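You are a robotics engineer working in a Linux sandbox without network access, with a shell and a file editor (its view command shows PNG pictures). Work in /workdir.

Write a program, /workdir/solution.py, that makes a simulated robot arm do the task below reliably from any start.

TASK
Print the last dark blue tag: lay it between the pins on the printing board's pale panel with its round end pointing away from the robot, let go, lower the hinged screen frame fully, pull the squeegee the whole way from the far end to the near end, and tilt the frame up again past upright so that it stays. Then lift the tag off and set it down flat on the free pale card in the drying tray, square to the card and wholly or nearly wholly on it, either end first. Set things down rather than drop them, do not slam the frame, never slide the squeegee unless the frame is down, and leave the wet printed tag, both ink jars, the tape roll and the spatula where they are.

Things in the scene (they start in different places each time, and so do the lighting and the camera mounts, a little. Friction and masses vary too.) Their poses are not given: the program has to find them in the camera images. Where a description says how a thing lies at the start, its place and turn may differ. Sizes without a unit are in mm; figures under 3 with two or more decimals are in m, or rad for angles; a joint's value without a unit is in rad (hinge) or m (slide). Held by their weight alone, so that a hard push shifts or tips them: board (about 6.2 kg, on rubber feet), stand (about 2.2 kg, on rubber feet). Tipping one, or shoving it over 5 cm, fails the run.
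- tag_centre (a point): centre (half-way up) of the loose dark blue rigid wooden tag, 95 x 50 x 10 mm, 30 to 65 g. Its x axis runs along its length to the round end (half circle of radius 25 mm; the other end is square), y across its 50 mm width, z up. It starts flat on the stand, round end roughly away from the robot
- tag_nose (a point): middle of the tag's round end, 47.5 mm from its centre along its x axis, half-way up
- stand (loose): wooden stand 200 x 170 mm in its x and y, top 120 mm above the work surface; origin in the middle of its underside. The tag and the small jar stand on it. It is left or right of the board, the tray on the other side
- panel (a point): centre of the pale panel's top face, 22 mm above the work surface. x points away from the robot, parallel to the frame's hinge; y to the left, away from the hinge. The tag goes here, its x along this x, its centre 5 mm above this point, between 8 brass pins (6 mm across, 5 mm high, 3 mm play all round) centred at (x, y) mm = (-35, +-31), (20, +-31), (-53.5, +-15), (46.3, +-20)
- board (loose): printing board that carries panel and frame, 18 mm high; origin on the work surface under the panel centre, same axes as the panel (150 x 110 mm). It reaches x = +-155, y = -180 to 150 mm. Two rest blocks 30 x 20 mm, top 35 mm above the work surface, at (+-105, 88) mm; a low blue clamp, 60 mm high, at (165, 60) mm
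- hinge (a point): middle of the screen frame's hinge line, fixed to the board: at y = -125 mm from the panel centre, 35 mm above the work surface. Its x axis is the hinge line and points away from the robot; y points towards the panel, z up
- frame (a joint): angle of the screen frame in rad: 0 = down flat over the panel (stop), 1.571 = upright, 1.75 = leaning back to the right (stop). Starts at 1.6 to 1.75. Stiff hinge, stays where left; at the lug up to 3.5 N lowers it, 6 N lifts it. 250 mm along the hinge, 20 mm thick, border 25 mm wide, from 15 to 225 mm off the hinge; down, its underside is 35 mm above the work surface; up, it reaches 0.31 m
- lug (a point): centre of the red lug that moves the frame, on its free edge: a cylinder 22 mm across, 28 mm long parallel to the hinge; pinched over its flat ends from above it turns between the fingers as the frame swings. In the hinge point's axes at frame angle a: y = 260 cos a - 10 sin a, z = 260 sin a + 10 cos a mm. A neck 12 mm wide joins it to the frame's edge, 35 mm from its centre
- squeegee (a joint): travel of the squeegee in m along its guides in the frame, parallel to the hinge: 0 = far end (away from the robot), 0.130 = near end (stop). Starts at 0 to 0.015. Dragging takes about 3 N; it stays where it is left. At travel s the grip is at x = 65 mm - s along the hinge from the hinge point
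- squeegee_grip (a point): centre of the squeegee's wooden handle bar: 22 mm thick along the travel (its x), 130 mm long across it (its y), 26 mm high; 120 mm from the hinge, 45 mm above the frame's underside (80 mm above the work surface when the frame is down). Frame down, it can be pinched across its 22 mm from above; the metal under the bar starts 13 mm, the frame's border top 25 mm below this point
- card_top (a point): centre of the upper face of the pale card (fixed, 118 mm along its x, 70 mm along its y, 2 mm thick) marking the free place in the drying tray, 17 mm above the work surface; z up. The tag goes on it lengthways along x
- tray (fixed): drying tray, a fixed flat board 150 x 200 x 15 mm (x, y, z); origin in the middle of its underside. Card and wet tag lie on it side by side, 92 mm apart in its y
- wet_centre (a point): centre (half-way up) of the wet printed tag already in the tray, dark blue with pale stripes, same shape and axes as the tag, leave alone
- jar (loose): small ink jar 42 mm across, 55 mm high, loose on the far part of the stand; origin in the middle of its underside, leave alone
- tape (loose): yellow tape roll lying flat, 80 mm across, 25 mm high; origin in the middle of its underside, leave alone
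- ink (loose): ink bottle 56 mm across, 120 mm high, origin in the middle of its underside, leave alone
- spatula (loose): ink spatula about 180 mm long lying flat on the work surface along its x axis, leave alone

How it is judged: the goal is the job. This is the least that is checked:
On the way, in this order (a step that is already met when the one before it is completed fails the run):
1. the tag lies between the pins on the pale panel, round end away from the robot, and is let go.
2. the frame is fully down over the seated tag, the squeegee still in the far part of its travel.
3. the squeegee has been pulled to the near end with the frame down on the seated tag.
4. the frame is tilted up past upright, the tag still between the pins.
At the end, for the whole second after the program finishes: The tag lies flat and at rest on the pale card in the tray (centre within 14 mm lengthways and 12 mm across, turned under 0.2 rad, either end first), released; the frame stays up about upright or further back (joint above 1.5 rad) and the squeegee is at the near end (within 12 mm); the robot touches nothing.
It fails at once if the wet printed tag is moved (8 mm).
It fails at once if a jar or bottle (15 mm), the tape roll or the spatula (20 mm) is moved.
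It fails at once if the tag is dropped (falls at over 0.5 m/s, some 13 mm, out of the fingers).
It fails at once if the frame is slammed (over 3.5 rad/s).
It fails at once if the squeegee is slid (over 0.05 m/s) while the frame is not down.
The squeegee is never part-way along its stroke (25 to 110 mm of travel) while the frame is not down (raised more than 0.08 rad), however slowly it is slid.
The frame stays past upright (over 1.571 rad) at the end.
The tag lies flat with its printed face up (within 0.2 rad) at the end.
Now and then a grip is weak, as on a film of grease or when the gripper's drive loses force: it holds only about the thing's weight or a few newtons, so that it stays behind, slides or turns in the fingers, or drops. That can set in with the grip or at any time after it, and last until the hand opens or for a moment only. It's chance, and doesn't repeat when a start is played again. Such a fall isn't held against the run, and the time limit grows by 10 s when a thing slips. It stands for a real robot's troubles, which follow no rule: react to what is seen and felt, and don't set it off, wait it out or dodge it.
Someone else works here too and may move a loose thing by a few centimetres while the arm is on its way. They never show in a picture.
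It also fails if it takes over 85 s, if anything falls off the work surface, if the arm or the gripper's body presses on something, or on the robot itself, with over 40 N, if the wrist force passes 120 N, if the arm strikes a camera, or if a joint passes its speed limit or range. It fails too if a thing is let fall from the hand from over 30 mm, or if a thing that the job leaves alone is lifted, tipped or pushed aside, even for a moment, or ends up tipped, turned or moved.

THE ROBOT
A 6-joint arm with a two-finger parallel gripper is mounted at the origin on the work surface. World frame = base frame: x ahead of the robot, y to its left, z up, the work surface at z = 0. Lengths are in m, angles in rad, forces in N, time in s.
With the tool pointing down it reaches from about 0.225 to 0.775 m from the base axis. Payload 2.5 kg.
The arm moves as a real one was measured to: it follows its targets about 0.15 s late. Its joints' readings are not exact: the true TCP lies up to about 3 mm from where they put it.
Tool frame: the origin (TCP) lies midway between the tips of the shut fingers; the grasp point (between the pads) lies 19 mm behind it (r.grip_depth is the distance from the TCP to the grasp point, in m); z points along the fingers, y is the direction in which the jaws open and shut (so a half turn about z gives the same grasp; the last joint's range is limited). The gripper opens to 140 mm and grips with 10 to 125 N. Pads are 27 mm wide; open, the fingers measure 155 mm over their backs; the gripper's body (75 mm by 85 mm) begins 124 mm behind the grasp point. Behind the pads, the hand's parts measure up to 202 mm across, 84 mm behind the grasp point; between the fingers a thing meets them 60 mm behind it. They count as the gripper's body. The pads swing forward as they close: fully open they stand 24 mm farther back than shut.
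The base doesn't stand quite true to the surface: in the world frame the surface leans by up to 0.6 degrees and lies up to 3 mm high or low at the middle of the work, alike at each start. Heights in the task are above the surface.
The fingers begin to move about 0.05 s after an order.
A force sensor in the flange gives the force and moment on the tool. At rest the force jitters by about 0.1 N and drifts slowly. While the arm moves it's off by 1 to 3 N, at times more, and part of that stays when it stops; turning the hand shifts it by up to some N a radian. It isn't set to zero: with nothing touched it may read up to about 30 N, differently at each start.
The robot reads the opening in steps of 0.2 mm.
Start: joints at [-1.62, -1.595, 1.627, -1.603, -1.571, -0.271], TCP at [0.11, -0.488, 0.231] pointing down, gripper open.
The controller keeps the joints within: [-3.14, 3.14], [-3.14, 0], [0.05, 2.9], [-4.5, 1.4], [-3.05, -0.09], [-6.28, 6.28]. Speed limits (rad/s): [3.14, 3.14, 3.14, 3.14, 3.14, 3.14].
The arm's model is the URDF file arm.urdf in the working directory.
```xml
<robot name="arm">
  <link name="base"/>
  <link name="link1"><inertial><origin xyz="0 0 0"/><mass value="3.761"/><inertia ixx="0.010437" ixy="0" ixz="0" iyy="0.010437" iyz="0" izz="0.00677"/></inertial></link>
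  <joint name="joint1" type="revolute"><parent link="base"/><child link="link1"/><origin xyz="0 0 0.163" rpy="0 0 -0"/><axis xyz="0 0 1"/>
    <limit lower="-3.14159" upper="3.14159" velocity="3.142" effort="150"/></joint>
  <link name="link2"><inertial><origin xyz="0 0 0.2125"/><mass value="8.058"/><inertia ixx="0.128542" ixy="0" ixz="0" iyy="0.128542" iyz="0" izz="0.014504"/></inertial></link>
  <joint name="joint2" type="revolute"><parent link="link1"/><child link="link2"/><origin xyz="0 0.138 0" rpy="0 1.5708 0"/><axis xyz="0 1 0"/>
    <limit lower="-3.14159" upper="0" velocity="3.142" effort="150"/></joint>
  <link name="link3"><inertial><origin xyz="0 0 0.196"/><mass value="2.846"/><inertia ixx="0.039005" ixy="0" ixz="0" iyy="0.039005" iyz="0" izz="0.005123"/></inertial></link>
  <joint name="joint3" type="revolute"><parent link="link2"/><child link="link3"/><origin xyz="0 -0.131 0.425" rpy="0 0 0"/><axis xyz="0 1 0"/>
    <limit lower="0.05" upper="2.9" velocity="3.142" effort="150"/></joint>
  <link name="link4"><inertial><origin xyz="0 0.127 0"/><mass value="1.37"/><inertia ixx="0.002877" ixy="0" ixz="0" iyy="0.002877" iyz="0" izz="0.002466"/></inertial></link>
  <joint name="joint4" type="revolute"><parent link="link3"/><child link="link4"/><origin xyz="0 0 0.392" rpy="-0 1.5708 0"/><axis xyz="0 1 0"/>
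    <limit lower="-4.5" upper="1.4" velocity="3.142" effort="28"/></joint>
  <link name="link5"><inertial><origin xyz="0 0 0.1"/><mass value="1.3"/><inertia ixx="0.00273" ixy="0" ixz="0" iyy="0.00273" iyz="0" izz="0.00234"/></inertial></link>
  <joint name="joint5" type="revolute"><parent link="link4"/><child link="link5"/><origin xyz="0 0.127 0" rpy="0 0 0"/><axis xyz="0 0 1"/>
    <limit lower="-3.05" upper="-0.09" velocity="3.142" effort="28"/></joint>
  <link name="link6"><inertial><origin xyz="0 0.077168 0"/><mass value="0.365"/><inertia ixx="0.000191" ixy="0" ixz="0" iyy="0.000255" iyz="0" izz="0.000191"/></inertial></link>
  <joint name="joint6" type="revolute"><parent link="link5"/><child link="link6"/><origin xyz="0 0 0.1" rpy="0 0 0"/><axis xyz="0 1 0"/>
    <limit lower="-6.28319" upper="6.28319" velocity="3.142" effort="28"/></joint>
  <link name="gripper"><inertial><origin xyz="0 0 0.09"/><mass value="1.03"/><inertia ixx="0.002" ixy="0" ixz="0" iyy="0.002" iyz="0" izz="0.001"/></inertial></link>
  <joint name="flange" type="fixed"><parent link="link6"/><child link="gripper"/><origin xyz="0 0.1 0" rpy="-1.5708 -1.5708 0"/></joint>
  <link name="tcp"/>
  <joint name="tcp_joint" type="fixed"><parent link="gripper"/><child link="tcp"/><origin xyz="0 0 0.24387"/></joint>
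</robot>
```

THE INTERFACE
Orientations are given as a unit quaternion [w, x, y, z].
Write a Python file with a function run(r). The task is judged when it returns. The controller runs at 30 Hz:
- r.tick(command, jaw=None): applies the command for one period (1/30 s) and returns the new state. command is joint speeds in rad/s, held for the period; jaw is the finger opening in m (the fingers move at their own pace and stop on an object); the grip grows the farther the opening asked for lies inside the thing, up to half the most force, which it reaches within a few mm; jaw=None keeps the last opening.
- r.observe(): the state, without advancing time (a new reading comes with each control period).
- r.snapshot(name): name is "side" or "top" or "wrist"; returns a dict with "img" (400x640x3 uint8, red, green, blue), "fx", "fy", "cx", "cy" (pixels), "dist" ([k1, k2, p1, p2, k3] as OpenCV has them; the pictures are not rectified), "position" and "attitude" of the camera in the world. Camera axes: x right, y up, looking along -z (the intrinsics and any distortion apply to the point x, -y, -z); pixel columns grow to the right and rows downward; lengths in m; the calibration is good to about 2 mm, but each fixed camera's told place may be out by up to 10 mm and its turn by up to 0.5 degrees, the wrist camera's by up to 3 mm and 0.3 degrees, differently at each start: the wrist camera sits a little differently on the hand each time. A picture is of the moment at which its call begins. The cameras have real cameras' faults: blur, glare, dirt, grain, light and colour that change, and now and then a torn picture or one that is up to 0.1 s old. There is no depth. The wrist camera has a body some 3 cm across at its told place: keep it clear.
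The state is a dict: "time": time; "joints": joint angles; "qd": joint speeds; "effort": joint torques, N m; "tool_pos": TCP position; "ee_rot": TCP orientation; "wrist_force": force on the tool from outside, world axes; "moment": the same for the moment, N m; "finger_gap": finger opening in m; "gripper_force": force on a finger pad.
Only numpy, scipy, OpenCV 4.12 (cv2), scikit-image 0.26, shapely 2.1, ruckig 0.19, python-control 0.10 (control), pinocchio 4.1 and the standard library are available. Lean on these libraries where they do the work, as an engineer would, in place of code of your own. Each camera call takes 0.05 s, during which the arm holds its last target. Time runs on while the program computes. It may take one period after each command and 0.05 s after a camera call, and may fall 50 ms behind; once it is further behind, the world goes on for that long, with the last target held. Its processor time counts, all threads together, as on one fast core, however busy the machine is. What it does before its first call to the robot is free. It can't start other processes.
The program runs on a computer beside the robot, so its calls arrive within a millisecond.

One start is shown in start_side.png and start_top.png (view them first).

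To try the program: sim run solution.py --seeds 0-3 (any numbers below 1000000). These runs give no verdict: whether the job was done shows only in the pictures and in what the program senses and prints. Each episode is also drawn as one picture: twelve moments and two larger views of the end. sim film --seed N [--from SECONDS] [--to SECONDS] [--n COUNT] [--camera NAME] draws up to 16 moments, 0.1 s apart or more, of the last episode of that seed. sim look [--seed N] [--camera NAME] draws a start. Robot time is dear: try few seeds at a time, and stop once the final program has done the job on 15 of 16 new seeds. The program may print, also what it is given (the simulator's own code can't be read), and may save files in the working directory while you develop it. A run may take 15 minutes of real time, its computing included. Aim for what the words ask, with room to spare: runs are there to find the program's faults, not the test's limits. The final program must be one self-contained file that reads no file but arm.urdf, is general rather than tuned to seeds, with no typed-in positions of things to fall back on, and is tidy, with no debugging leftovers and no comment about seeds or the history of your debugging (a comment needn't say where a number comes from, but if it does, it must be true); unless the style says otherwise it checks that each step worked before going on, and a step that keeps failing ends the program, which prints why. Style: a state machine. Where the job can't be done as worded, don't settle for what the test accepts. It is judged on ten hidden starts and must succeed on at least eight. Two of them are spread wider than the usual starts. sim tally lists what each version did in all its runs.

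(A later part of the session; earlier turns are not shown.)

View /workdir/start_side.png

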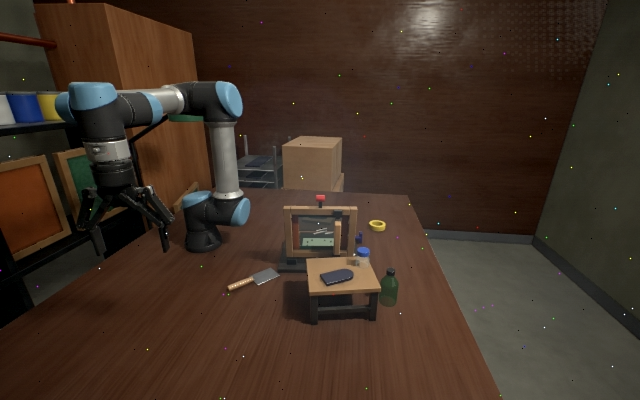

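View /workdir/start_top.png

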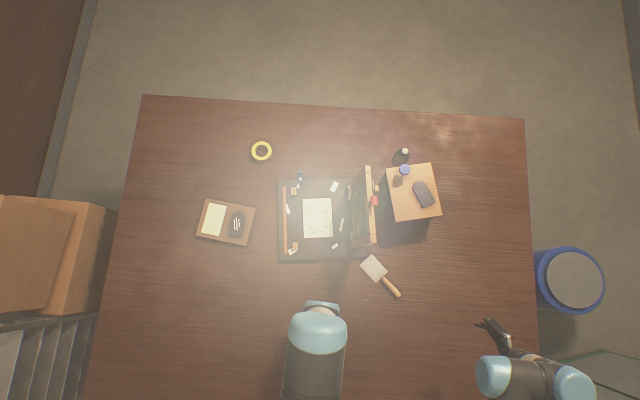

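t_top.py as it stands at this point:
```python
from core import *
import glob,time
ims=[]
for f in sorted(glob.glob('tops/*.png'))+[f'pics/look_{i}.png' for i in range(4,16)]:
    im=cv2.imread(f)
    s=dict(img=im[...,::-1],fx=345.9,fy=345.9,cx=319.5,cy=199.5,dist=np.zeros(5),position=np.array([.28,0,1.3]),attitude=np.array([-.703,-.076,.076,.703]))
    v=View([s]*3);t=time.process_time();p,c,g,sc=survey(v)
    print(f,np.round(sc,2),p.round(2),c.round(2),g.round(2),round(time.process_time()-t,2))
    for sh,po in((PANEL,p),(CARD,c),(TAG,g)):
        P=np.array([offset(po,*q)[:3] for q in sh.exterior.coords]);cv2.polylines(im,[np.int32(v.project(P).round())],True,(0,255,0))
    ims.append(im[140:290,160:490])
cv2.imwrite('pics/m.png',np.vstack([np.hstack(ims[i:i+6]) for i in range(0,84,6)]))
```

```bash
cd /workdir; cat > solution.py <<'E'
"""Screen-prints the blank tag and lays it in the drying tray.

A pose is an array (x, y, z, yaw). A thing's pose is that of the middle of its top face. The
hand always points down; its yaw is the direction of its x axis, where the wrist camera sits.
Job holds the states of the state machine and run() steps through them.
"""
from collections import Counter, namedtuple

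import cv2
import numpy as np
import pinocchio as pin
import ruckig
import shapely
from scipy.ndimage import gaussian_filter1d
from scipy.optimize import least_squares
from scipy.spatial.transform import Rotation
from shapely.affinity import translate

cv2.setNumThreads(1)

DT = 1 / 30
REACH = (0.235, 0.775)
JOINT_SPEED = 2.3
Pace = namedtuple("Pace", "speed acceleration")
BRISK, GENTLE, SLOW = Pace(0.55, 1.6), Pace(0.32, 0.9), Pace(0.10, 0.6)


def rectangle(length, width):
    return shapely.box(-length / 2, -width / 2, length / 2, width / 2)


TAG = shapely.box(-0.0475, -0.025, 0.0225, 0.025).union(shapely.Point(0.0225, 0).buffer(0.025)).convex_hull
PANEL, CARD, TRAY = rectangle(0.150, 0.110), rectangle(0.118, 0.070), rectangle(0.150, 0.200)
BAR = rectangle(0.022, 0.130)
PINS = shapely.MultiPoint([(x, side * y) for side in (1, -1) for x, y in
                           ((-0.035, 0.031), (0.020, 0.031), (-0.0535, 0.015), (0.0463, 0.020))])
RAISED_FRAME = shapely.box(-0.125, -0.215, 0.125, -0.125)  # its footprint in the panel's axes
PIN_RADIUS, TAG_HEIGHT, WET_SPACING = 0.003, 0.010, 0.092
TAG_WIDTH, LUG_WIDTH, BAR_WIDTH = 0.050, 0.028, 0.022
STAND_Z, PANEL_Z, CARD_Z = 0.120, 0.022, 0.017
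STROKE = 0.130

OVER_FRAME, OVER_JAR, OVER_BOARD = 0.35, 0.195, 0.10  # TCP heights that clear these things
GRASP_X = -0.0045  # along the tag: near its centre of mass, and between the side pins
TAG_OPENING, WIDE_OPENING = 0.068, 0.060
FRAME_UP = 1.70


class Fault(Exception):
    """A step did not work. The job resumes at the given state, by default the one that failed."""

    def __init__(self, reason, resume=None):
        super().__init__(reason)
        self.resume = resume


class GiveUp(Exception):
    """The job cannot go on."""


# ---------------------------------------------------------------- geometry

def wrap(angle):
    return (angle + np.pi) % (2 * np.pi) - np.pi


def rot_z(angle):
    c, s = np.cos(angle), np.sin(angle)
    return np.array([[c, -s, 0], [s, c, 0], [0, 0, 1]])


def quaternion_matrix(wxyz):
    return Rotation.from_quat(np.roll(wxyz, -1)).as_matrix()


def offset(pose, x=0.0, y=0.0, z=0.0, yaw=0.0):
    """The pose moved in its own axes."""
    return np.append(pose[:3] + rot_z(pose[3]) @ (x, y, z), pose[3] + yaw)


def relative(pose, origin):
    """The pose in the axes of origin."""
    return np.append(rot_z(-origin[3]) @ (pose[:3] - origin[:3]), wrap(pose[3] - origin[3]))


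def at_height(pose, z):
    return np.array([pose[0], pose[1], z, pose[3]])


def footprint(shape, pose):
    return shapely.transform(shape, lambda points: points @ rot_z(pose[3])[:2, :2].T + pose[:2])


def outline(shape, spacing):
    """Evenly spaced points on a shape's edge and their outward normals, both with z = 0."""
    ring = shapely.orient_polygons(shape).exterior
    along = np.arange(spacing / 2, ring.length - 1e-4, spacing)
    points, ahead = (shapely.get_coordinates(ring.interpolate(s)) for s in (along, along + 1e-5))
    normals = (ahead - points)[:, ::-1] * (1, -1)
    normals /= np.linalg.norm(normals, axis=1, keepdims=True)
    return np.pad(points, ((0, 0), (0, 1))), np.pad(normals, ((0, 0), (0, 1)))


def lug_pose(panel, angle):
    c, s = np.cos(angle), np.sin(angle)
    return offset(panel, y=-0.125 + 0.260 * c - 0.010 * s, z=0.035 - PANEL_Z + 0.260 * s + 0.010 * c)


def bar_pose(panel, travel):
    return offset(panel, x=0.065 - travel, y=-0.005, z=0.093 - PANEL_Z)


# ---------------------------------------------------------------- vision

# How a thing appears: shapes painted over each other in shades of one mix of red, green and
# blue, and the shapes whose edges show.
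Look = namedtuple("Look", "colour layers edges")
Fit = namedtuple("Fit", "pose pitch support")

GREY, WARMTH, BLUENESS = (0.25, 0.5, 0.25), (1.0, 0.2, -0.6), (-1.0, -1.0, 2.0)
PANEL_LOOK = Look(GREY, [(PANEL.buffer(0.035), 0), (PANEL, 1)], [PANEL])
TAG_ON_STAND_LOOK = Look(WARMTH, [(TAG.buffer(0.010), 1), (TAG, 0)], [TAG])
TAG_LOOK = Look(BLUENESS, [(TAG.buffer(0.010), 0), (TAG, 1)], [TAG])
BAR_LOOK = Look(WARMTH, [(rectangle(0.044, 0.130), 0), (BAR, 1)], [BAR])


def card_look(wet_side):
    """The card in its tray, with the wet tag to its left (1) or right (-1)."""
    tray = translate(TRAY, 0, wet_side * WET_SPACING / 2)
    wet = translate(TAG, 0, wet_side * WET_SPACING)
    return Look(GREY, [(tray, 0.45), (CARD, 1), (wet, 0.1)], [tray, CARD])


class View:
    """The median of three pictures from a resting camera, which removes specks and tears."""

    def __init__(self, shots, hand=None, gap=0.0, shift=0.0):
        shot = shots[-1]
        a, b, c = (s["img"] for s in shots)
        self.img = np.maximum(np.minimum(a, b), np.minimum(np.maximum(a, b), c)).astype(np.float32)
        self.K = np.array([[shot["fx"], 0, shot["cx"]], [0, shot["fy"], shot["cy"]], [0, 0, 1]])
        self.dist = np.asarray(shot["dist"], float)
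        self.position = np.asarray(shot["position"], float) + shift
        self.axes = quaternion_matrix(shot["attitude"]) * (1, -1, -1)
        self.hand, self.gap = hand, gap

    def project(self, points):
        local = (np.reshape(points, (-1, 3)) - self.position) @ self.axes
        pixels = cv2.projectPoints(local, np.zeros(3), np.zeros(3), self.K, self.dist)[0]
        return pixels.reshape(np.shape(points)[:-1] + (2,))

    def ray(self, pixel):
        direction = self.axes @ np.append(cv2.undistortPoints(np.float64([[pixel]]), self.K, self.dist), 1)
        return direction / np.linalg.norm(direction)

    def sees(self, points, held=None):
        """Which points are in the wrist picture and not behind the fingers or a held shape."""
        pixels = self.project(points)
        seen = ((pixels > 6) & (pixels < np.array(self.img.shape[1::-1]) - 6)).all(axis=1)
        rays = points - self.position
        at_tips = self.position + rays * (self.hand[2] - self.position[2]) / rays[:, 2:]
        x, y, _ = ((at_tips - self.hand[:3]) @ rot_z(self.hand[3])).T
        behind, outside = 0.019 - x, np.abs(y) - self.gap / 2
        seen &= ~((behind > 0) & (outside > -0.005) & (outside < 0.015 + 1.4 * behind))
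        if held is not None:
            seen &= ~shapely.contains_xy(held.buffer(0.010), x, y)
        return seen

    def plan(self, corner, size, step):
        """Picture of the level plane through corner; columns run along x and rows along y."""
        to_camera = self.axes.T @ np.column_stack([(step, 0, 0), (0, step, 0), corner - self.position])
        u, v = cv2.initUndistortRectifyMap(self.K, self.dist, np.linalg.inv(to_camera), np.eye(3),
                                           tuple(int(s / step) for s in size), cv2.CV_32FC1)
        return cv2.remap(self.img, u, v, cv2.INTER_LINEAR, borderMode=cv2.BORDER_REPLICATE)


def templates(look, yaw, step, half):
    """A look turned by yaw: its shading, the area it covers and its edges' doubled directions."""
    turn = rot_z(yaw)[:2, :2].T
    shading, area = np.zeros((2, 2 * half + 1, 2 * half + 1), np.float32)
    for shape, shade in look.layers:
        corners = np.int32(16 * (shapely.get_coordinates(shape) @ turn / step + half))
        cv2.fillPoly(shading, [corners], shade, shift=4)
        cv2.fillPoly(area, [corners], 1, shift=4)
    shading = (shading - shading.sum() / area.sum()) * area
    points, normals = np.hstack([outline(shape, step) for shape in look.edges])
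    columns, rows = np.rint(points[:, :2] @ turn / step + half).astype(int).T
    doubled = 2 * (np.arctan2(normals[:, 1], normals[:, 0]) + yaw)
    edges = np.zeros(area.shape + (2,), np.float32)
    np.add.at(edges, (rows, columns), np.column_stack([np.cos(doubled), np.sin(doubled)]) / len(points))
    return shading / np.sqrt((shading ** 2).sum() * area.sum()), area / area.sum(), edges


def search(view, look, guess, reach, turn, step, shun=None):
    """Best match (score up to 1, pose) within reach and turn of a guess, away from pose shun."""
    radius = np.linalg.norm(shapely.get_coordinates(look.layers[0][0]), axis=1).max()
    half = int(radius / step) + 2
    span = np.broadcast_to(reach, 2) + (half + 1) * step
    corner = guess[:3] - (*span, 0)
    plan = cv2.GaussianBlur(view.plan(corner, 2 * span, step / 2), (0, 0), 1.4)[::2, ::2]
    grey = plan @ np.float32(look.colour)
    grey -= grey.mean()
    gx, gy = (cv2.Sobel(plan, -1, *order, scale=1 / 8) for order in ((1, 0), (0, 1)))
    xx, yy, xy = (gx * gx).sum(2), (gy * gy).sum(2), (gx * gy).sum(2)
    directions = np.dstack([xx - yy, 2 * xy]) / (xx + yy + 2 * np.median(xx + yy) + 8)[..., None]

    best = (-np.inf, guess)
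    turns = int(np.ceil(turn * radius / (1.5 * step)))
    for yaw in guess[3] + np.linspace(-turn, turn, 2 * turns + 1):
        shading, area, edges = templates(look, yaw, step, half)
        mean, square, shade_match, edge_match = (cv2.matchTemplate(image, pattern, cv2.TM_CCORR) for image, pattern in (
            (grey, area), (grey * grey, area), (grey, shading), (directions, edges)))
        scores = (shade_match / np.sqrt(np.maximum(square - mean ** 2, 0) + 16) + edge_match) / 2
        if shun is not None:
            cv2.circle(scores, np.int32((shun[:2] - corner[:2]) / step - half), int(0.04 / step), -1, cv2.FILLED)
        _, score, _, (column, row) = cv2.minMaxLoc(scores)
        if score > best[0]:
            best = score, np.append(corner + np.array([column + half, row + half, 0]) * step, wrap(yaw))
    return best


def search_card(view, panel, side, step):
    """Best match (score, pose, wet tag's side) for the card left (1) or right (-1) of the board."""
    guess = np.array([panel[0] - 0.04, panel[1] + side * 0.42, CARD_Z, 0])
    return max(((*search(view, card_look(wet_side), guess, 0.2, 0.6, step), wet_side) for wet_side in (1, -1)),
               key=lambda match: match[0])


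def find_edges(view, pixels, across, window):
    """Distance in pixels from each pixel to the sharpest colour change along its direction."""
    steps = np.arange(-window - 2, window + 2.1, 0.25)
    lines = pixels[:, None] + steps[:, None] * across[:, None]
    along = across[:, None, ::-1] * (1, -1)
    colours = np.mean([cv2.remap(view.img, np.float32(lines + k * along), None, cv2.INTER_LINEAR)
                       for k in (-2, -1, 0, 1, 2)], axis=0)
    change = np.linalg.norm(gaussian_filter1d(colours, 3, axis=1, order=1), axis=2)
    return steps[8 + change[:, 8:-8].argmax(axis=1)]


def fit_outline(view, shapes, guess, thickness=0.0, z_play=0.004, pitch_play=1e-4, held=None):
    """Fits shapes to the edges in a wrist picture; support is the share of the outline found."""
    model, normals = np.hstack([outline(shape, 0.003) for shape in shapes])
    start = np.append(guess, 0.0)
    play = np.array([0.05, 0.05, z_play, 1.0, pitch_play])

    def place(points, p):
        return Rotation.from_euler("ZY", p[3:]).apply(points) + p[:3]

    # Where a side wall faces the camera, the silhouette runs along its lower edge.
    facing = ((view.position - place(model, start)) * (normals @ rot_z(guess[3]).T)).sum(axis=1) > 0
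    model[facing, 2] = -thickness
    p = start
    for window in (7, 4, 2.5):
        seen = view.sees(place(model, p), held)
        if seen.sum() < 20:
            return Fit(guess, 0.0, 0.0)
        points = model[seen]
        pixels = view.project(place(points, p))
        across = view.project(place(points + 0.001 * normals[seen], p)) - pixels
        across /= np.linalg.norm(across, axis=1, keepdims=True)
        found = pixels + across * find_edges(view, pixels, across, window)[:, None]

        def errors(q):
            return np.append(((view.project(place(points, q)) - found) * across).sum(axis=1), 0.5 * (q - start) / play)

        result = least_squares(errors, p, loss="soft_l1" if window > 4 else "cauchy", f_scale=0.5,
                               x_scale=np.minimum(play, (0.001, 0.001, 0.003, 0.02, 0.05)), max_nfev=20)
        p = result.x
    return Fit(p[:4], p[4], np.mean(np.abs(result.fun[:-5]) < 0.9))


def find_frame_angle(view, panel, expected):
    """The frame's angle from the red lug, and by how much the lug misses its arc."""
    angles = np.arange(max(expected - 0.5, -0.1), min(expected + 0.5, 1.85), 0.002)
    arc = np.array([lug_pose(panel, angle)[:3] for angle in angles])
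    red, green, blue = cv2.split(cv2.GaussianBlur(view.img, (0, 0), 1.5))
    near = cv2.polylines(np.zeros(red.shape, np.uint8), [np.int32(view.project(arc).clip(-2000, 2000))], False, 1, 110)
    redness = (red - green - np.abs(green - blue)) / (red + 40) * near
    peak = cv2.blur(redness, (11, 11)).max()
    blobs, _ = cv2.findContours(cv2.morphologyEx(np.uint8(redness > 0.6 * peak), cv2.MORPH_OPEN, np.ones((5, 5))),
                                cv2.RETR_EXTERNAL, cv2.CHAIN_APPROX_SIMPLE)
    best = (expected, np.inf)
    for blob in blobs:
        centre, size, _ = cv2.minAreaRect(blob)
        if 10 < min(size) and max(size) < 75:
            misses = np.linalg.norm(np.cross(arc - view.position, view.ray(centre)), axis=1)
            if misses.min() < best[1]:
                best = angles[misses.argmin()], misses.min()
    return best


# ---------------------------------------------------------------- motion

def profile(speed, acceleration):
    """A jerk-limited rise from 0 to 1, one value a control period."""
    request, path = ruckig.InputParameter(1), ruckig.Trajectory(1)
    request.current_position, request.target_position = [0.0], [1.0]
    request.max_velocity, request.max_acceleration, request.max_jerk = [speed], [acceleration], [10 * acceleration]
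    ruckig.Ruckig(1).calculate(request, path)
    return np.array([path.at_time(t)[0][0] for t in np.arange(DT, path.duration, DT)] + [1.0])


class Arm:
    """Moves the downward-pointing hand. A watch is called each period and may raise a Fault."""

    def __init__(self, robot):
        self.model = pin.buildModelFromUrdf("arm.urdf")
        self.data = self.model.createData()
        self.tcp = self.model.getFrameId("tcp")
        self.robot = robot
        self.state = robot.observe()
        self.joints = np.array(self.state["joints"])
        self.speeds = np.zeros(6)
        self.target = self.pose

    @property
    def pose(self):
        axes = quaternion_matrix(self.state["ee_rot"])
        return np.append(self.state["tool_pos"], np.arctan2(axes[1, 0], axes[0, 0]))

    @property
    def force(self):
        return np.array(self.state["wrist_force"])

    @property
    def gap(self):
        return self.state["finger_gap"]

    @property
    def squeeze(self):
        return self.state["gripper_force"]

    def solve(self, pose):
        goal = pin.SE3(rot_z(pose[3]) * (1, -1, -1), pose[:3])
        joints = self.joints.copy()
        for _ in range(12):
            pin.framesForwardKinematics(self.model, self.data, joints)
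            error = pin.log6(self.data.oMf[self.tcp].actInv(goal)).vector
            if np.abs(error).max() < 1e-6:
                if (joints > self.model.lowerPositionLimit).all() and (joints < self.model.upperPositionLimit).all():
                    return joints
                break
            joints += np.linalg.solve(pin.computeFrameJacobian(self.model, self.data, joints, self.tcp), error)
        raise GiveUp(f"the arm cannot reach {pose.round(3)}")

    def step(self, pose, jaw=None):
        """Sets the target to a nearby pose: in one period, unless the joints need more."""
        joints = self.solve(pose)
        periods = int(np.abs(joints - self.joints).max() / (JOINT_SPEED * DT)) + 1
        for _ in range(periods):
            self.state = self.robot.tick((joints - self.joints) / (periods * DT), jaw)
        self.stride = (pose - self.target) / periods
        self.joints, self.target = joints, pose

    def wait(self, seconds, jaw=None):
        for _ in range(max(1, round(seconds / DT))):
            self.step(self.target, jaw)

    def brake(self):
        while np.abs(self.stride).max() > 1e-4:
            self.step(self.target + 0.6 * self.stride)

    def move(self, *waypoints, pace=BRISK, blend=0.02, watch=None):
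        """Runs along straight legs, starting each when the last has only blend left to go."""
        legs, begin, here = [], 0, self.target
        for waypoint in waypoints:
            change = waypoint - here
            length = max(np.linalg.norm(change[:3]), 0.3 * abs(change[3]), 1e-4)
            shares = profile(pace.speed / length, pace.acceleration / length)
            legs.append((begin, np.diff(shares, prepend=0)[:, None] * change))
            begin, here = begin + int(np.argmax((1 - shares) * length <= blend)), waypoint
        strides = np.zeros((max(begin + len(leg) for begin, leg in legs), 4))
        for begin, leg in legs:
            strides[begin:begin + len(leg)] += leg
        path, rest = self.target + strides.cumsum(axis=0), self.force
        for index, pose in enumerate(path):
            self.step(pose)
            if np.linalg.norm(self.force - rest) > 35:
                for back in path[index::-1][:12]:
                    self.step(back)
                raise Fault("the hand ran into something")
            if watch:
                watch()

    def touch_down(self, lowest, press=3.5, watch=None):
        """Sinks slowly until something bears the hand, rests there and returns the TCP's height."""
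        rest = self.force
        while self.force[2] - rest[2] < press:
            if self.target[2] < lowest:
                raise Fault("felt nothing under the hand")
            self.step(self.target - (0, 0, 0.016 * DT, 0))
            if watch:
                watch()
        height = self.pose[2]
        self.step(at_height(self.target, height))
        return height

    def drag(self, path, start, end, pace, stop_zone=0.0):
        """Takes a gripped part along path(s), yielding to sideways forces.

        With a stop zone it creeps from that far before the end to that far beyond, until it
        feels the part's stop. Returns the s reached and whether the part got there in the grip.
        """
        def tangent(s):
            return (path(s + 1e-4) - path(s))[:3] / 1e-4

        scale, sense = np.linalg.norm(tangent(start)), np.sign(end - start)
        length = max(abs(end - start) * scale - stop_zone, 1e-4)
        distances = np.append(length * profile(pace.speed / length, pace.acceleration / length),
                              length + np.arange(0, 2 * stop_zone, 0.016 * DT))
        give, rest = self.target - path(start), self.rest_force
        for s in start + sense * distances / scale:
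            self.step(path(s) + give)
            ahead = sense * tangent(s) / scale
            load = self.force - rest
            sideways = load - ahead * (load @ ahead)
            give[:3] += 0.0005 * DT * (sideways - sideways.clip(-2.5, 2.5))
            reached = s + sense * (self.pose - self.target)[:3] @ ahead / scale
            at_stop = abs(reached - end) * scale < stop_zone
            if self.squeeze < 5 or np.linalg.norm(load) > 35:
                self.brake()
                return reached, False
            if at_stop and -load @ ahead > 11:
                self.step(path(reached) + give)
                return reached, True
        self.wait(0.25)
        return s, stop_zone == 0

    def grip(self, width, bite):
        """Closes on a thing, asking for bite less than its width; returns whether it is held."""
        self.rest_force = self.force
        for jaw in np.arange(min(self.gap, width + 0.012), width - bite, -0.002):
            self.step(self.target, jaw)
        self.wait(0.2, width - bite)
        return self.squeeze > 10 and abs(self.gap - width + 0.002) < 0.004

    def release(self, opening):
        for jaw in self.gap + np.arange(0, 0.008, 0.0015):
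            self.step(self.target, min(jaw, opening))
        self.wait(0.2, opening)


# ---------------------------------------------------------------- the job

class Job:
    """Each state does one step, checks it, and returns the next state or raises a Fault."""

    def __init__(self, robot):
        self.robot, self.arm = robot, Arm(robot)
        self.panel = self.card = self.tag = None
        self.tray_side = self.wet_side = None
        self.frame_angle = FRAME_UP
        self.camera_error = 0.0  # of the wrist camera's told place, along the jaws
        self.printed = False

    # ---- helpers

    def look(self):
        arm = self.arm
        while np.abs(relative(arm.pose, arm.target) * (1, 1, 1, 0.2)).max() > 0.0004 and arm.idle < 15:
            arm.wait(DT)
        shots = [self.robot.snapshot("wrist") for _ in range(3)]
        return View(shots, arm.pose, arm.gap, rot_z(arm.pose[3]) @ (0, -self.camera_error, 0))

    def meets_frame(self, start, goal, margin):
        line = shapely.LineString([relative(pose, self.panel)[:2] for pose in (start, goal)])
        return line.distance(RAISED_FRAME) < margin

    def travel(self, goal):
        """Takes the empty hand up, across and down to goal, over the frame if that is in the way."""
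        here = self.arm.target
        height = max(here[2], goal[2])
        if self.frame_angle > 0.05 and self.meets_frame(here, goal, 0.10):
            height = max(height, OVER_FRAME)
        corners = [at_height(here, height), at_height(goal, height)]
        nearest = np.array(shapely.shortest_line(shapely.LineString([here[:2], goal[:2]]), shapely.Point(0, 0)).coords[0])
        if np.linalg.norm(nearest) < min(0.33, np.linalg.norm(here[:2]) - 0.05, np.linalg.norm(goal[:2]) - 0.05):
            corners.insert(1, np.array([*nearest * 0.38 / np.linalg.norm(nearest), height, (here[3] + goal[3]) / 2]))
        self.arm.move(*corners, goal)

    def carry(self, goal, *last):
        """Takes the tag to goal without raising it far: round the frame's near end, not over it."""
        here = self.arm.target
        height = OVER_JAR if here[2] > STAND_Z - 0.01 else OVER_BOARD
        corners = [at_height(here, height)]
        if self.meets_frame(here, goal, 0.08):
            sides = [-0.02 if relative(pose, self.panel)[1] > -0.17 else -0.30 for pose in (here, goal)]
            corners += [at_height(offset(self.panel, x=-0.205, y=y), height) for y in sides]
            if min(np.linalg.norm(corner[:2]) for corner in corners[1:]) < REACH[0] + 0.01:
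                height = OVER_FRAME
                corners = [at_height(here, height)]
        self.arm.move(*corners, at_height(goal, height), goal, *last, pace=GENTLE, blend=0.025, watch=self.feel_tag)

    def feel_tag(self):
        if self.arm.gap < TAG_WIDTH - 0.008:
            self.tag = at_height(self.arm.pose, self.tag[2])
            raise Fault("the tag slipped out of the fingers", self.find_lost_tag)

    def wet_tag(self):
        return offset(self.card, y=self.wet_side * WET_SPACING)

    def see_tag(self, view, reach, turn):
        score, rough = search(view, TAG_LOOK, self.tag, reach, turn, 0.002, self.wet_tag())
        fit = fit_outline(view, [TAG], rough, TAG_HEIGHT, pitch_play=0.02)
        if score < 0.45 or fit.support < 0.5:
            raise Fault("the tag is not where it was", self.find_lost_tag)
        self.tag = fit.pose

    def see_held_tag(self, view):
        """The tag's pose in the hand's axes, and its pitch."""
        guess = offset(view.hand, x=-GRASP_X, z=TAG_HEIGHT)
        score, rough = search(view, TAG_LOOK, guess, 0.03, 0.0, 0.0015)
        fit = fit_outline(view, [TAG], rough, TAG_HEIGHT, z_play=0.002, pitch_play=0.05)
        self.feel_tag()
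        if score < 0.3:
            raise Fault("cannot see the tag in the hand")
        return relative(fit.pose, view.hand), fit.pitch

    def see_panel(self, view, reach, held=None):
        _, rough = search(view, PANEL_LOOK, self.panel, reach, 4 * reach, 0.0025) if reach else (1, self.panel)
        fit = fit_outline(view, [PANEL], rough, held=held)
        if fit.support < 0.6:
            raise Fault("cannot make out the panel")
        self.panel = fit.pose

    def see_card(self, view, held=None):
        fit = fit_outline(view, card_look(self.wet_side).edges, self.card, held=held)
        if fit.support > 0.45:
            self.card = fit.pose
        return fit.support > 0.45

    def see_frame(self):
        """Measures the frame's angle from beside the lug's plane of swing; returns the view."""
        lug = lug_pose(self.panel, self.frame_angle)
        if self.frame_angle < 0.15:
            self.travel(offset(self.panel, x=-0.07, z=0.17, yaw=np.pi / 2))
        else:
            self.travel(offset(lug, x=-0.07, y=-0.03, z=0.055 + 0.05 * abs(np.cos(self.frame_angle)), yaw=np.pi / 2))
        view = self.look()
        angle, miss = find_frame_angle(view, self.panel, self.frame_angle)
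        if miss > 0.010:
            raise Fault("the lug is not on its arc", self.find_board)
        self.frame_angle = angle
        return view

    def see_squeegee(self, view):
        """The squeegee's travel, with the frame down."""
        score, bar = search(view, BAR_LOOK, bar_pose(self.panel, STROKE / 2), (0.08, 0.03), 0.0, 0.0015)
        if score < 0.35:
            raise Fault("cannot make out the squeegee")
        return -relative(bar, bar_pose(self.panel, 0))[0]

    def swing_frame(self, goal, stop_zone):
        """Takes the frame by its lug to an angle and lets go; returns whether that felt right."""
        arm = self.arm

        def hold(angle):
            return offset(lug_pose(self.panel, angle), z=-0.014, yaw=np.pi / 2)

        start = hold(self.frame_angle)
        arm.move(offset(start, z=0.05 if self.frame_angle > 0.15 else 0.085), start, blend=0.012)
        arm.wait(0.25)
        arrived = arm.grip(LUG_WIDTH, 0.003)
        if arrived:
            self.frame_angle, arrived = arm.drag(hold, self.frame_angle, goal, Pace(0.2, 0.4), stop_zone)
        arm.release(WIDE_OPENING)
        return arrived

    def hand_over(self, place, held, gap):
        """The hand's pose that holds the tag's underside a gap above a place."""
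        return offset(place, x=-held[0], y=-held[1], z=gap + TAG_HEIGHT - held[2])

    def set_down(self, place, held, pitch):
        """Lowers the tag until it is borne, pressing it level if it has turned, and lets go."""
        arm = self.arm
        droop = 0.05 * abs(np.sin(pitch))
        arm.move(self.hand_over(place, held, 0.008 + droop), pace=SLOW, watch=self.feel_tag)
        arm.wait(0.15)
        arm.touch_down(place[2] - 0.015, 3.5 if droop < 0.004 else 22, self.feel_tag)
        arm.wait(0.1)
        arm.release(TAG_OPENING)
        self.tag = offset(place, z=TAG_HEIGHT)

    # ---- states

    def survey(self):
        view = View([self.robot.snapshot("top") for _ in range(3)])
        score, self.panel = search(view, PANEL_LOOK, np.array([np.mean(REACH), 0, PANEL_Z, 0]), 0.28, 0.5, 0.005)
        if score < 0.55:
            raise Fault("cannot find the printing board")
        layouts = []
        for side in (1, -1):
            guess = np.array([np.mean(REACH), self.panel[1] - side * 0.42, STAND_Z + TAG_HEIGHT, 0])
            tag_score, tag = search(view, TAG_ON_STAND_LOOK, guess, (0.27, 0.22), 1.5, 0.004)
            card_score, card, wet_side = search_card(view, self.panel, side, 0.006)
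            layouts.append((tag_score + card_score, side, tag, card, wet_side))
        score, self.tray_side, self.tag, self.card, self.wet_side = max(layouts)
        if score < 1.0:
            raise Fault("cannot find the tag and the tray")
        return self.approach_tag

    def approach_tag(self):
        self.arm.wait(DT, TAG_OPENING)
        self.travel(offset(self.tag, x=-0.02, z=0.07))
        self.see_tag(self.look(), 0.07, 0.7)
        return self.pick_tag

    def pick_tag(self):
        arm = self.arm
        grasp = offset(self.tag, x=GRASP_X)
        if self.meets_frame(grasp, grasp, 0.045) or np.linalg.norm(grasp[:2]) < REACH[0]:
            raise GiveUp("the tag lies where the hand has no room to take it")
        arm.move(at_height(grasp, arm.target[2]), offset(grasp, z=0.008), pace=GENTLE, blend=0.004)
        self.see_tag(self.look(), 0.05, 0.3)
        moved = relative(offset(self.tag, x=GRASP_X), grasp)
        if np.linalg.norm(moved[:2]) > 0.006 or abs(moved[3]) > 0.1:
            raise Fault("the tag has been moved", self.approach_tag)
        grasp = offset(self.tag, x=GRASP_X)
        arm.move(offset(grasp, z=0.002), pace=SLOW)
        floor = arm.touch_down(grasp[2] - 0.04)
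        arm.move(at_height(arm.target, floor + 0.0035), pace=SLOW)
        if not arm.grip(TAG_WIDTH, 0.012):
            arm.release(TAG_OPENING)
            raise Fault("no firm grip on the tag", self.approach_tag)
        arm.move(offset(arm.target, z=0.012), pace=SLOW, watch=self.feel_tag)
        return self.lay_on_card if self.printed else self.lay_on_panel

    def find_lost_tag(self):
        arm = self.arm
        arm.release(TAG_OPENING)
        here = arm.target
        self.travel(at_height(here, OVER_FRAME))
        arm.wait(0.4, 0.14)
        view = self.look()
        matches = [search(view, TAG_LOOK, at_height(self.tag, z + TAG_HEIGHT), 0.22, np.pi, 0.004, self.wet_tag())
                   for z in (PANEL_Z / 2, STAND_Z)]
        score, tag = max(matches, key=lambda match: match[0])
        if score < 0.5:
            arm.move(np.append(arm.target[:3], wrap(here[3] + 2)))
            raise Fault("cannot find the tag")
        self.tag = tag
        return self.approach_tag

    def lay_on_panel(self):
        self.carry(offset(self.panel, x=-0.045, z=0.06))
        view = self.look()
        held, pitch = self.see_held_tag(view)
        self.see_panel(view, 0.05, TAG)
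        self.arm.move(self.hand_over(self.panel, held, 0.014 + 0.05 * abs(np.sin(pitch))), pace=GENTLE, watch=self.feel_tag)

        # The jaws centre the tag, so its apparent sideways offset is the camera's own error.
        self.camera_error += held[1]
        self.panel = offset(self.panel, y=-held[1])
        view = self.look()
        held, pitch = self.see_held_tag(view)
        self.see_panel(view, 0, TAG)
        self.set_down(self.panel, held, pitch)
        return self.check_seated

    def check_seated(self):
        self.travel(offset(self.panel, x=-0.045, z=0.06))
        view = self.look()
        self.see_panel(view, 0.04)
        self.see_tag(view, 0.04, 0.4)
        seat = relative(self.tag, self.panel)
        if np.linalg.norm(seat[:2]) > 0.005 or footprint(TAG, seat).distance(PINS) < PIN_RADIUS:
            raise Fault("the tag is not between the pins", self.pick_tag)
        return self.lower_frame

    def find_board(self):
        self.travel(at_height(offset(self.panel, x=-0.07), OVER_FRAME))
        self.see_panel(self.look(), 0.06)
        return self.raise_frame if self.printed else self.lower_frame

    def lower_frame(self):
        self.arm.wait(DT, WIDE_OPENING)
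        self.see_frame()
        if not self.swing_frame(0.0, 0.010):
            raise Fault("did not feel the frame come down on its stop")
        self.frame_angle = 0.0
        return self.pull_squeegee

    def pull_squeegee(self):
        arm = self.arm
        view = self.see_frame()
        if self.frame_angle > 0.07:
            raise Fault("the frame is not down", self.lower_frame)
        self.frame_angle = 0.0

        def hold(travel):
            return offset(bar_pose(self.panel, travel), z=-0.019, yaw=np.pi / 2)

        travel = self.see_squeegee(view)
        arm.move(offset(hold(travel), z=0.045), hold(travel), blend=0.012)
        arm.wait(0.25)
        pulled = arm.grip(BAR_WIDTH, 0.004) and arm.drag(hold, travel, STROKE, Pace(0.09, 0.3), 0.008)[1]
        arm.release(WIDE_OPENING)
        if not pulled:
            raise Fault("did not feel the squeegee reach its stop")
        return self.check_stroke

    def check_stroke(self):
        travel = self.see_squeegee(self.see_frame())
        self.frame_angle = 0.0
        if travel < STROKE - 0.007:
            raise Fault("the squeegee is short of the near end", self.pull_squeegee)
        self.printed = True
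        return self.raise_frame

    def raise_frame(self):
        self.swing_frame(FRAME_UP, 0.0)
        return self.check_raised

    def check_raised(self):
        self.see_frame()
        if self.frame_angle < FRAME_UP - 0.07:
            raise Fault("the frame is not past upright", self.raise_frame)
        return self.find_card

    def find_card(self):
        self.travel(at_height(offset(self.panel, x=-0.11, y=0.27 * self.tray_side), OVER_FRAME))
        view = self.look()
        score, self.card, self.wet_side = search_card(view, self.panel, self.tray_side, 0.005)
        if score < 0.45 or not self.see_card(view):
            raise Fault("cannot make out the card")
        return self.approach_tag

    def lay_on_card(self):
        self.carry(at_height(offset(self.card, x=-0.12), OVER_BOARD), offset(self.card, x=-0.04, z=0.06))
        view = self.look()
        held, pitch = self.see_held_tag(view)
        self.see_card(view, TAG)
        self.set_down(self.card, held, pitch)
        return self.check_card

    def check_card(self):
        self.travel(offset(self.card, x=-0.045, z=0.08))
        view = self.look()
        self.see_card(view)
        self.see_tag(view, 0.04, 0.4)
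        x, y, _, yaw = relative(self.tag, self.card)
        if abs(x) > 0.010 or abs(y) > 0.008 or abs(yaw) > 0.12:
            raise Fault("the tag is not square on the card", self.pick_tag)
        return None


def run(r):
    job = Job(r)
    state, failures = job.survey, Counter()
    try:
        while state:
            try:
                state = state()
            except Fault as fault:
                job.arm.brake()
                failures[state] += 1
                if failures[state] > 3:
                    raise GiveUp(fault) from fault
                print(f"{state.__name__}: {fault}; trying again")
                state = fault.resume or state
        print("The tag is printed and lies on the card.")
    except GiveUp as reason:
        print(f"Gave up in {state.__name__}: {reason}")
E
python3 - <<'E'
s=open('/workdir/solution.py').read()
s=s.replace("self.speeds = np.zeros(6)\n        self.target = self.pose","self.target, self.stride = self.pose, np.zeros(4)\n        self.rest_force = self.force")
s=s.replace('''        while np.abs(relative(arm.pose, arm.target) * (1, 1, 1, 0.2)).max() > 0.0004 and arm.idle < 15:
            arm.wait(DT)
''','''        arm.wait(0.27)
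''')
open('/workdir/solution.py','w').write(s)
E
cat > hook.py <<'E'

import pickle as _pk, time as _tm, functools as _ft
np.set_printoptions(precision=4,suppress=True,linewidth=200)
_L=dict(views=[],trace=[]); _R=[None]
def _t(): return _R[0].observe()['time']
_vi=View.__init__
def _v(self,shots,*a):
    _vi(self,shots,*a); self.rec=dict(shot=dict(shots[-1],img=self.img.astype(np.uint8)),args=a,t=_t(),state=_L.get('s'),draw=[]); _L['views'].append(self.rec)
View.__init__=_v
_se=search
def search(view,look,*a,**k):
    o=_se(view,look,*a,**k); n=[k for k,v in globals().items() if v is look]
    if view.hand is not None: _P('   search',n,round(o[0],2),o[1])
    if look is BAR_LOOK: view.rec['draw'].append(view.project(np.array([offset(o[1],*q)[:3] for q in BAR.exterior.coords])))
    return o
_fo=fit_outline
def fit_outline(view,shapes,*a,**k):
    o=_fo(view,shapes,*a,**k); _P('   fit',[k for k,v in globals().items() if v is shapes[-1]],o.pose,'pitch %.3f sup %.2f'%(o.pitch,o.support),'rel',relative(o.pose,view.hand))
    for s in shapes: view.rec['draw'].append(view.project(Rotation.from_euler('ZY',[o.pose[3],o.pitch]).apply([(*q,0) for q in s.exterior.coords])+o.pose[:3]))
    return o
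_fa=find_frame_angle
def find_frame_angle(view,panel,e):
    o=_fa(view,panel,e); _P('   lug',np.array([e,*o])); c=view.project(lug_pose(panel,o[0])[:3]); view.rec['draw'].append(c+np.array([[3,0],[0,3],[-3,0],[0,-3]])); return o
_log=[]
def _P(*a): _log.append(' '.join(str(x) for x in a))
_print=print
def print(*a): _print('%.1f'%_t(),*a); _P('!!',*a)
def _w(cls,n,state):
    f=getattr(cls,n)
    @_ft.wraps(f)
    def g(self,*a,**k):
        if state: _L['s']=n; _P('%.1f'%_t(),n)
        i=len(_L['trace']); o=f(self,*a,**k)
        if not state:
            F=np.array([t[4:7] for t in _L['trace'][i:]]); _P('   %.1f'%_t(),n,o,'gap %.4f sq %.1f'%(self.gap,self.squeeze),'dF',np.abs(F-F[0]).max(0).round(1))
        if n=='check_seated': _print('seat',relative(self.tag,self.panel))
        if n=='check_raised': _print('frame %.3f'%self.frame_angle)
        if n=='check_card': _print('card',relative(self.tag,self.card))
        return o
    setattr(cls,n,g)
_ns=list(Job.__dict__)
for _n in _ns[_ns.index('survey'):]:
    if not _n.startswith('_'): _w(Job,_n,True)
for _n in ('touch_down','drag','grip'): _w(Arm,_n,False)
_st=Arm.step
def _s(self,p,jaw=None):
    _st(self,p,jaw); s=self.state; _L['trace'].append([s['time'],*s['tool_pos'],*s['wrist_force'],s['finger_gap'],s['gripper_force'],*p])
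Arm.step=_s
_run=run
def run(r):
    _R[0]=r
    try: _run(r)
    finally:
        n='d/r%d'%(_tm.time_ns()//1000%10**9); _pk.dump(_L,open(n+'.pkl','wb')); open(n+'.log','w').write('\n'.join(_log)+'\n'); _print('LOG',n)
E
cat > go.py <<'E'
import sys,subprocess,re,os,pickle,cv2,numpy as np
open('dbg.py','w').write(open('solution.py').read()+open('hook.py').read()+(open(sys.argv[2]).read() if len(sys.argv)>2 else ''))
o=subprocess.run(['sim','run','dbg.py','--seeds',sys.argv[1]],capture_output=True,text=True); o=o.stdout+o.stderr
for l in o.splitlines():
    m=re.match(r'seed (\d+):',l)
    if m: seed=m[1]
    m=re.search(r'LOG (\S+)',l)
    if not m:
        if 'printed:' not in l: print(l.replace("(forces smoothed over 0.04 s; joint_speed as a share of its limit)",""))
        continue
    for e in ('.pkl','.log'): os.replace(m[1]+e,f'd/s{seed}{e}')
    ims=[]
    for v in pickle.load(open(f'd/s{seed}.pkl','rb'))['views']:
        im=v['shot']['img'][...,::-1].copy()
        for d in v['draw']: cv2.polylines(im,[np.int32(d*16)],True,(0,255,0),1,cv2.LINE_AA,4)
        cv2.putText(im,'%.1f %s'%(v['t'],v['state']),(5,22),0,.7,(0,255,255),2); ims.append(cv2.resize(im,(480,300),interpolation=cv2.INTER_AREA))
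    while len(ims)%4: ims.append(ims[0]*0)
    cv2.imwrite(f'pics/s{seed}.png',np.vstack([np.hstack(ims[i:i+4]) for i in range(0,len(ims),4)]))
E
cat > t_top.py <<'E'
from solution import *
import solution,glob,time
ims=[];S=[]
for f in sorted(glob.glob('tops/*.png')):
    im=cv2.imread(f)
    s=dict(img=im[...,::-1],fx=345.9,fy=345.9,cx=319.5,cy=199.5,dist=np.zeros(5),position=np.array([.28,0,1.3]),attitude=np.array([-.703,-.076,.076,.703]))
    class R: snapshot=lambda self,n:s
    sc=[]
    def se(*a): o=search(*a); sc.append(o[0]); return o
    solution.search=se
    j=Job.__new__(Job); j.robot=R(); t=time.process_time(); j.survey(); t=time.process_time()-t
    v=View([s]*3); a=(sc[1],max(sc[2:4])); b=(sc[4],max(sc[5:7]))
    if j.tray_side<0:a,b=b,a
    D=shapely.Point(0,0).buffer(.021)
    js,jar=search(v,Look(BLUENESS,[(D.buffer(.01),0),(D,1)],[D]),at_height(j.tag,.175),.17,0,.003,j.tag)
    rj=relative(jar,j.tag); cl=shapely.box(-.018,-.042,.009,.042).distance(shapely.Point(rj[:2]))-.021
    S.append([sc[0],*a,*b,sum(a)-sum(b),t,cl,*relative(j.tag,j.panel)[:2],*relative(j.card,j.panel)[:2]])
    if a[1]<.65 or cl<.02: print(f,np.round(S[-1],3))
np.set_printoptions(precision=3,suppress=True,linewidth=200);S=np.array(S);print(S.min(0),S.max(0),np.median(S,0),sep='\n');print(np.sort(S[:,9]),np.sort(S[:,11]))
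E
python3 t_top.py; python3 go.py 0; cat d/s0.log
```

View /workdir/pics/s0.png

```text
tops/102.png [ 0.884  0.886  0.648  0.633  0.479  0.422  0.465  0.177  0.034  0.427
 -0.065 -0.369]
tops/111.png [ 0.893  0.888  0.776  0.754  0.465  0.445  0.484  0.013 -0.061  0.348
 -0.018 -0.38 ]
tops/132.png [ 0.902  0.91   0.543  0.483  0.433  0.537  0.513  0.03  -0.134 -0.412
 -0.082  0.294]
tops/167.png [ 0.885  0.867  0.588  0.604  0.522  0.329  0.511  0.057  0.019  0.368
 -0.017 -0.39 ]
[ 0.865  0.735  0.543  0.483  0.404  0.233  0.437  0.013 -0.225 -0.565 -0.106 -0.494]
[0.93  0.929 0.903 0.849 0.692 0.615 0.518 0.177 0.137 0.484 0.027 0.403]
[ 0.91   0.897  0.842  0.753  0.505  0.458  0.48   0.067 -0.053  0.263 -0.046 -0.376]
[-0.565 -0.564 -0.556 -0.531 -0.528 -0.528 -0.522 -0.52  -0.504 -0.479 -0.478 -0.468 -0.457 -0.444 -0.44  -0.426 -0.415 -0.413 -0.412 -0.412 -0.411 -0.399 -0.394 -0.388 -0.377 -0.374 -0.356 -0.35
 -0.348 -0.348 -0.348 -0.317  0.232  0.249  0.25   0.259  0.267  0.271  0.28   0.283  0.29   0.292  0.293  0.304  0.308  0.314  0.319  0.32   0.322  0.326  0.331  0.335  0.338  0.344  0.346  0.348
  0.353  0.355  0.356  0.358  0.368  0.368  0.368  0.377  0.378  0.38   0.396  0.412  0.427  0.446  0.48   0.484] [-0.494 -0.494 -0.493 -0.489 -0.488 -0.486 -0.484 -0.484 -0.482 -0.481 -0.477 -0.476 -0.474 -0.472 -0.466 -0.466 -0.464 -0.464 -0.46  -0.402 -0.4   -0.4   -0.395 -0.392 -0.392 -0.392 -0.39  -0.389
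 -0.389 -0.388 -0.386 -0.383 -0.38  -0.378 -0.378 -0.378 -0.374 -0.374 -0.372 -0.369  0.292  0.294  0.295  0.298  0.301  0.302  0.306  0.31   0.313  0.317  0.318  0.322  0.322  0.322  0.329  0.332
  0.336  0.37   0.381  0.381  0.389  0.389  0.389  0.392  0.394  0.394  0.394  0.394  0.398  0.4    0.403  0.403]
seed 0: stopped at 8.37 s: the program stopped with an error, or used up its computing time (8.37 s, 0.66 s of it while the program computed)
  peaks : {'wrist_N': 11.12, 'joint_speed': 0.47}
    Traceback (most recent call last):
      File "/workdir/dbg.py", line 814, in run
        try: _run(r)
             ~~~~^^^
      File "/workdir/dbg.py", line 752, in run
        state = state()
      File "/workdir/dbg.py", line 795, in g
        i=len(_L['trace']); o=f(self,*a,**k)
                              ~^^^^^^^^^^^^^
      File "/workdir/dbg.py", line 624, in pick_tag
        arm.move(offset(arm.target, z=0.012), pace=SLOW, watch=self.feel_tag)
        ~~~~~~~~^^^^^^^^^^^^^^^^^^^^^^^^^^^^^^^^^^^^^^^^^^^^^^^^^^^^^^^^^^^^^
      File "/workdir/dbg.py", line 369, in move
        shares = profile(pace.speed / length, pace.acceleration / length)
      File "/workdir/dbg.py", line 299, in profile
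        ruckig.Ruckig(1).calculate(request, path)
        ~~~~~~~~~~~~~~~~~~~~~~~~~~^^^^^^^^^^^^^^^
    ruckig.RuckigError: 
    [ruckig] error in step 1, dof: 0 input: 
    inp.current_position = [0]
    inp.current_velocity = [0]
    inp.current_acceleration = [0]
    inp.target_position = [1]
    inp.target_velocity = [0]
    inp.target_acceleration = [0]
    inp.max_velocity = [8.333333333333327]
    inp.max_acceleration = [49.99999999999995]
    inp.max_jerk = [499.9999999999995]
    inp.max_position = [inf]
    inp.min_position = [-inf]
    
seed 0 drawn, picture: /workdir/pics/film_5_0.png
1 run
0.0 survey
0.6 approach_tag
   search ['TAG_LOOK'] 0.84 [0.479  0.454  0.13   0.2342]
   fit ['TAG'] [0.4823 0.4521 0.1453 0.2176] pitch -0.142 sup 0.82 rel [ 0.0112 -0.0002 -0.0548  0.0301]
3.9 pick_tag
   search ['TAG_LOOK'] 0.8 [0.4863 0.4541 0.1453 0.2176]
   fit ['TAG'] [0.4827 0.4518 0.1471 0.2238] pitch -0.193 sup 0.72 rel [ 0.0048 -0.0004 -0.0063  0.0062]
   7.5 touch_down 0.11828372474913831 gap 0.0681 sq 6.2 dF [ 3.2  2.2 11.6]
   8.4 grip True gap 0.0464 sq 61.4 dF [3.4 1.6 7.5]
```

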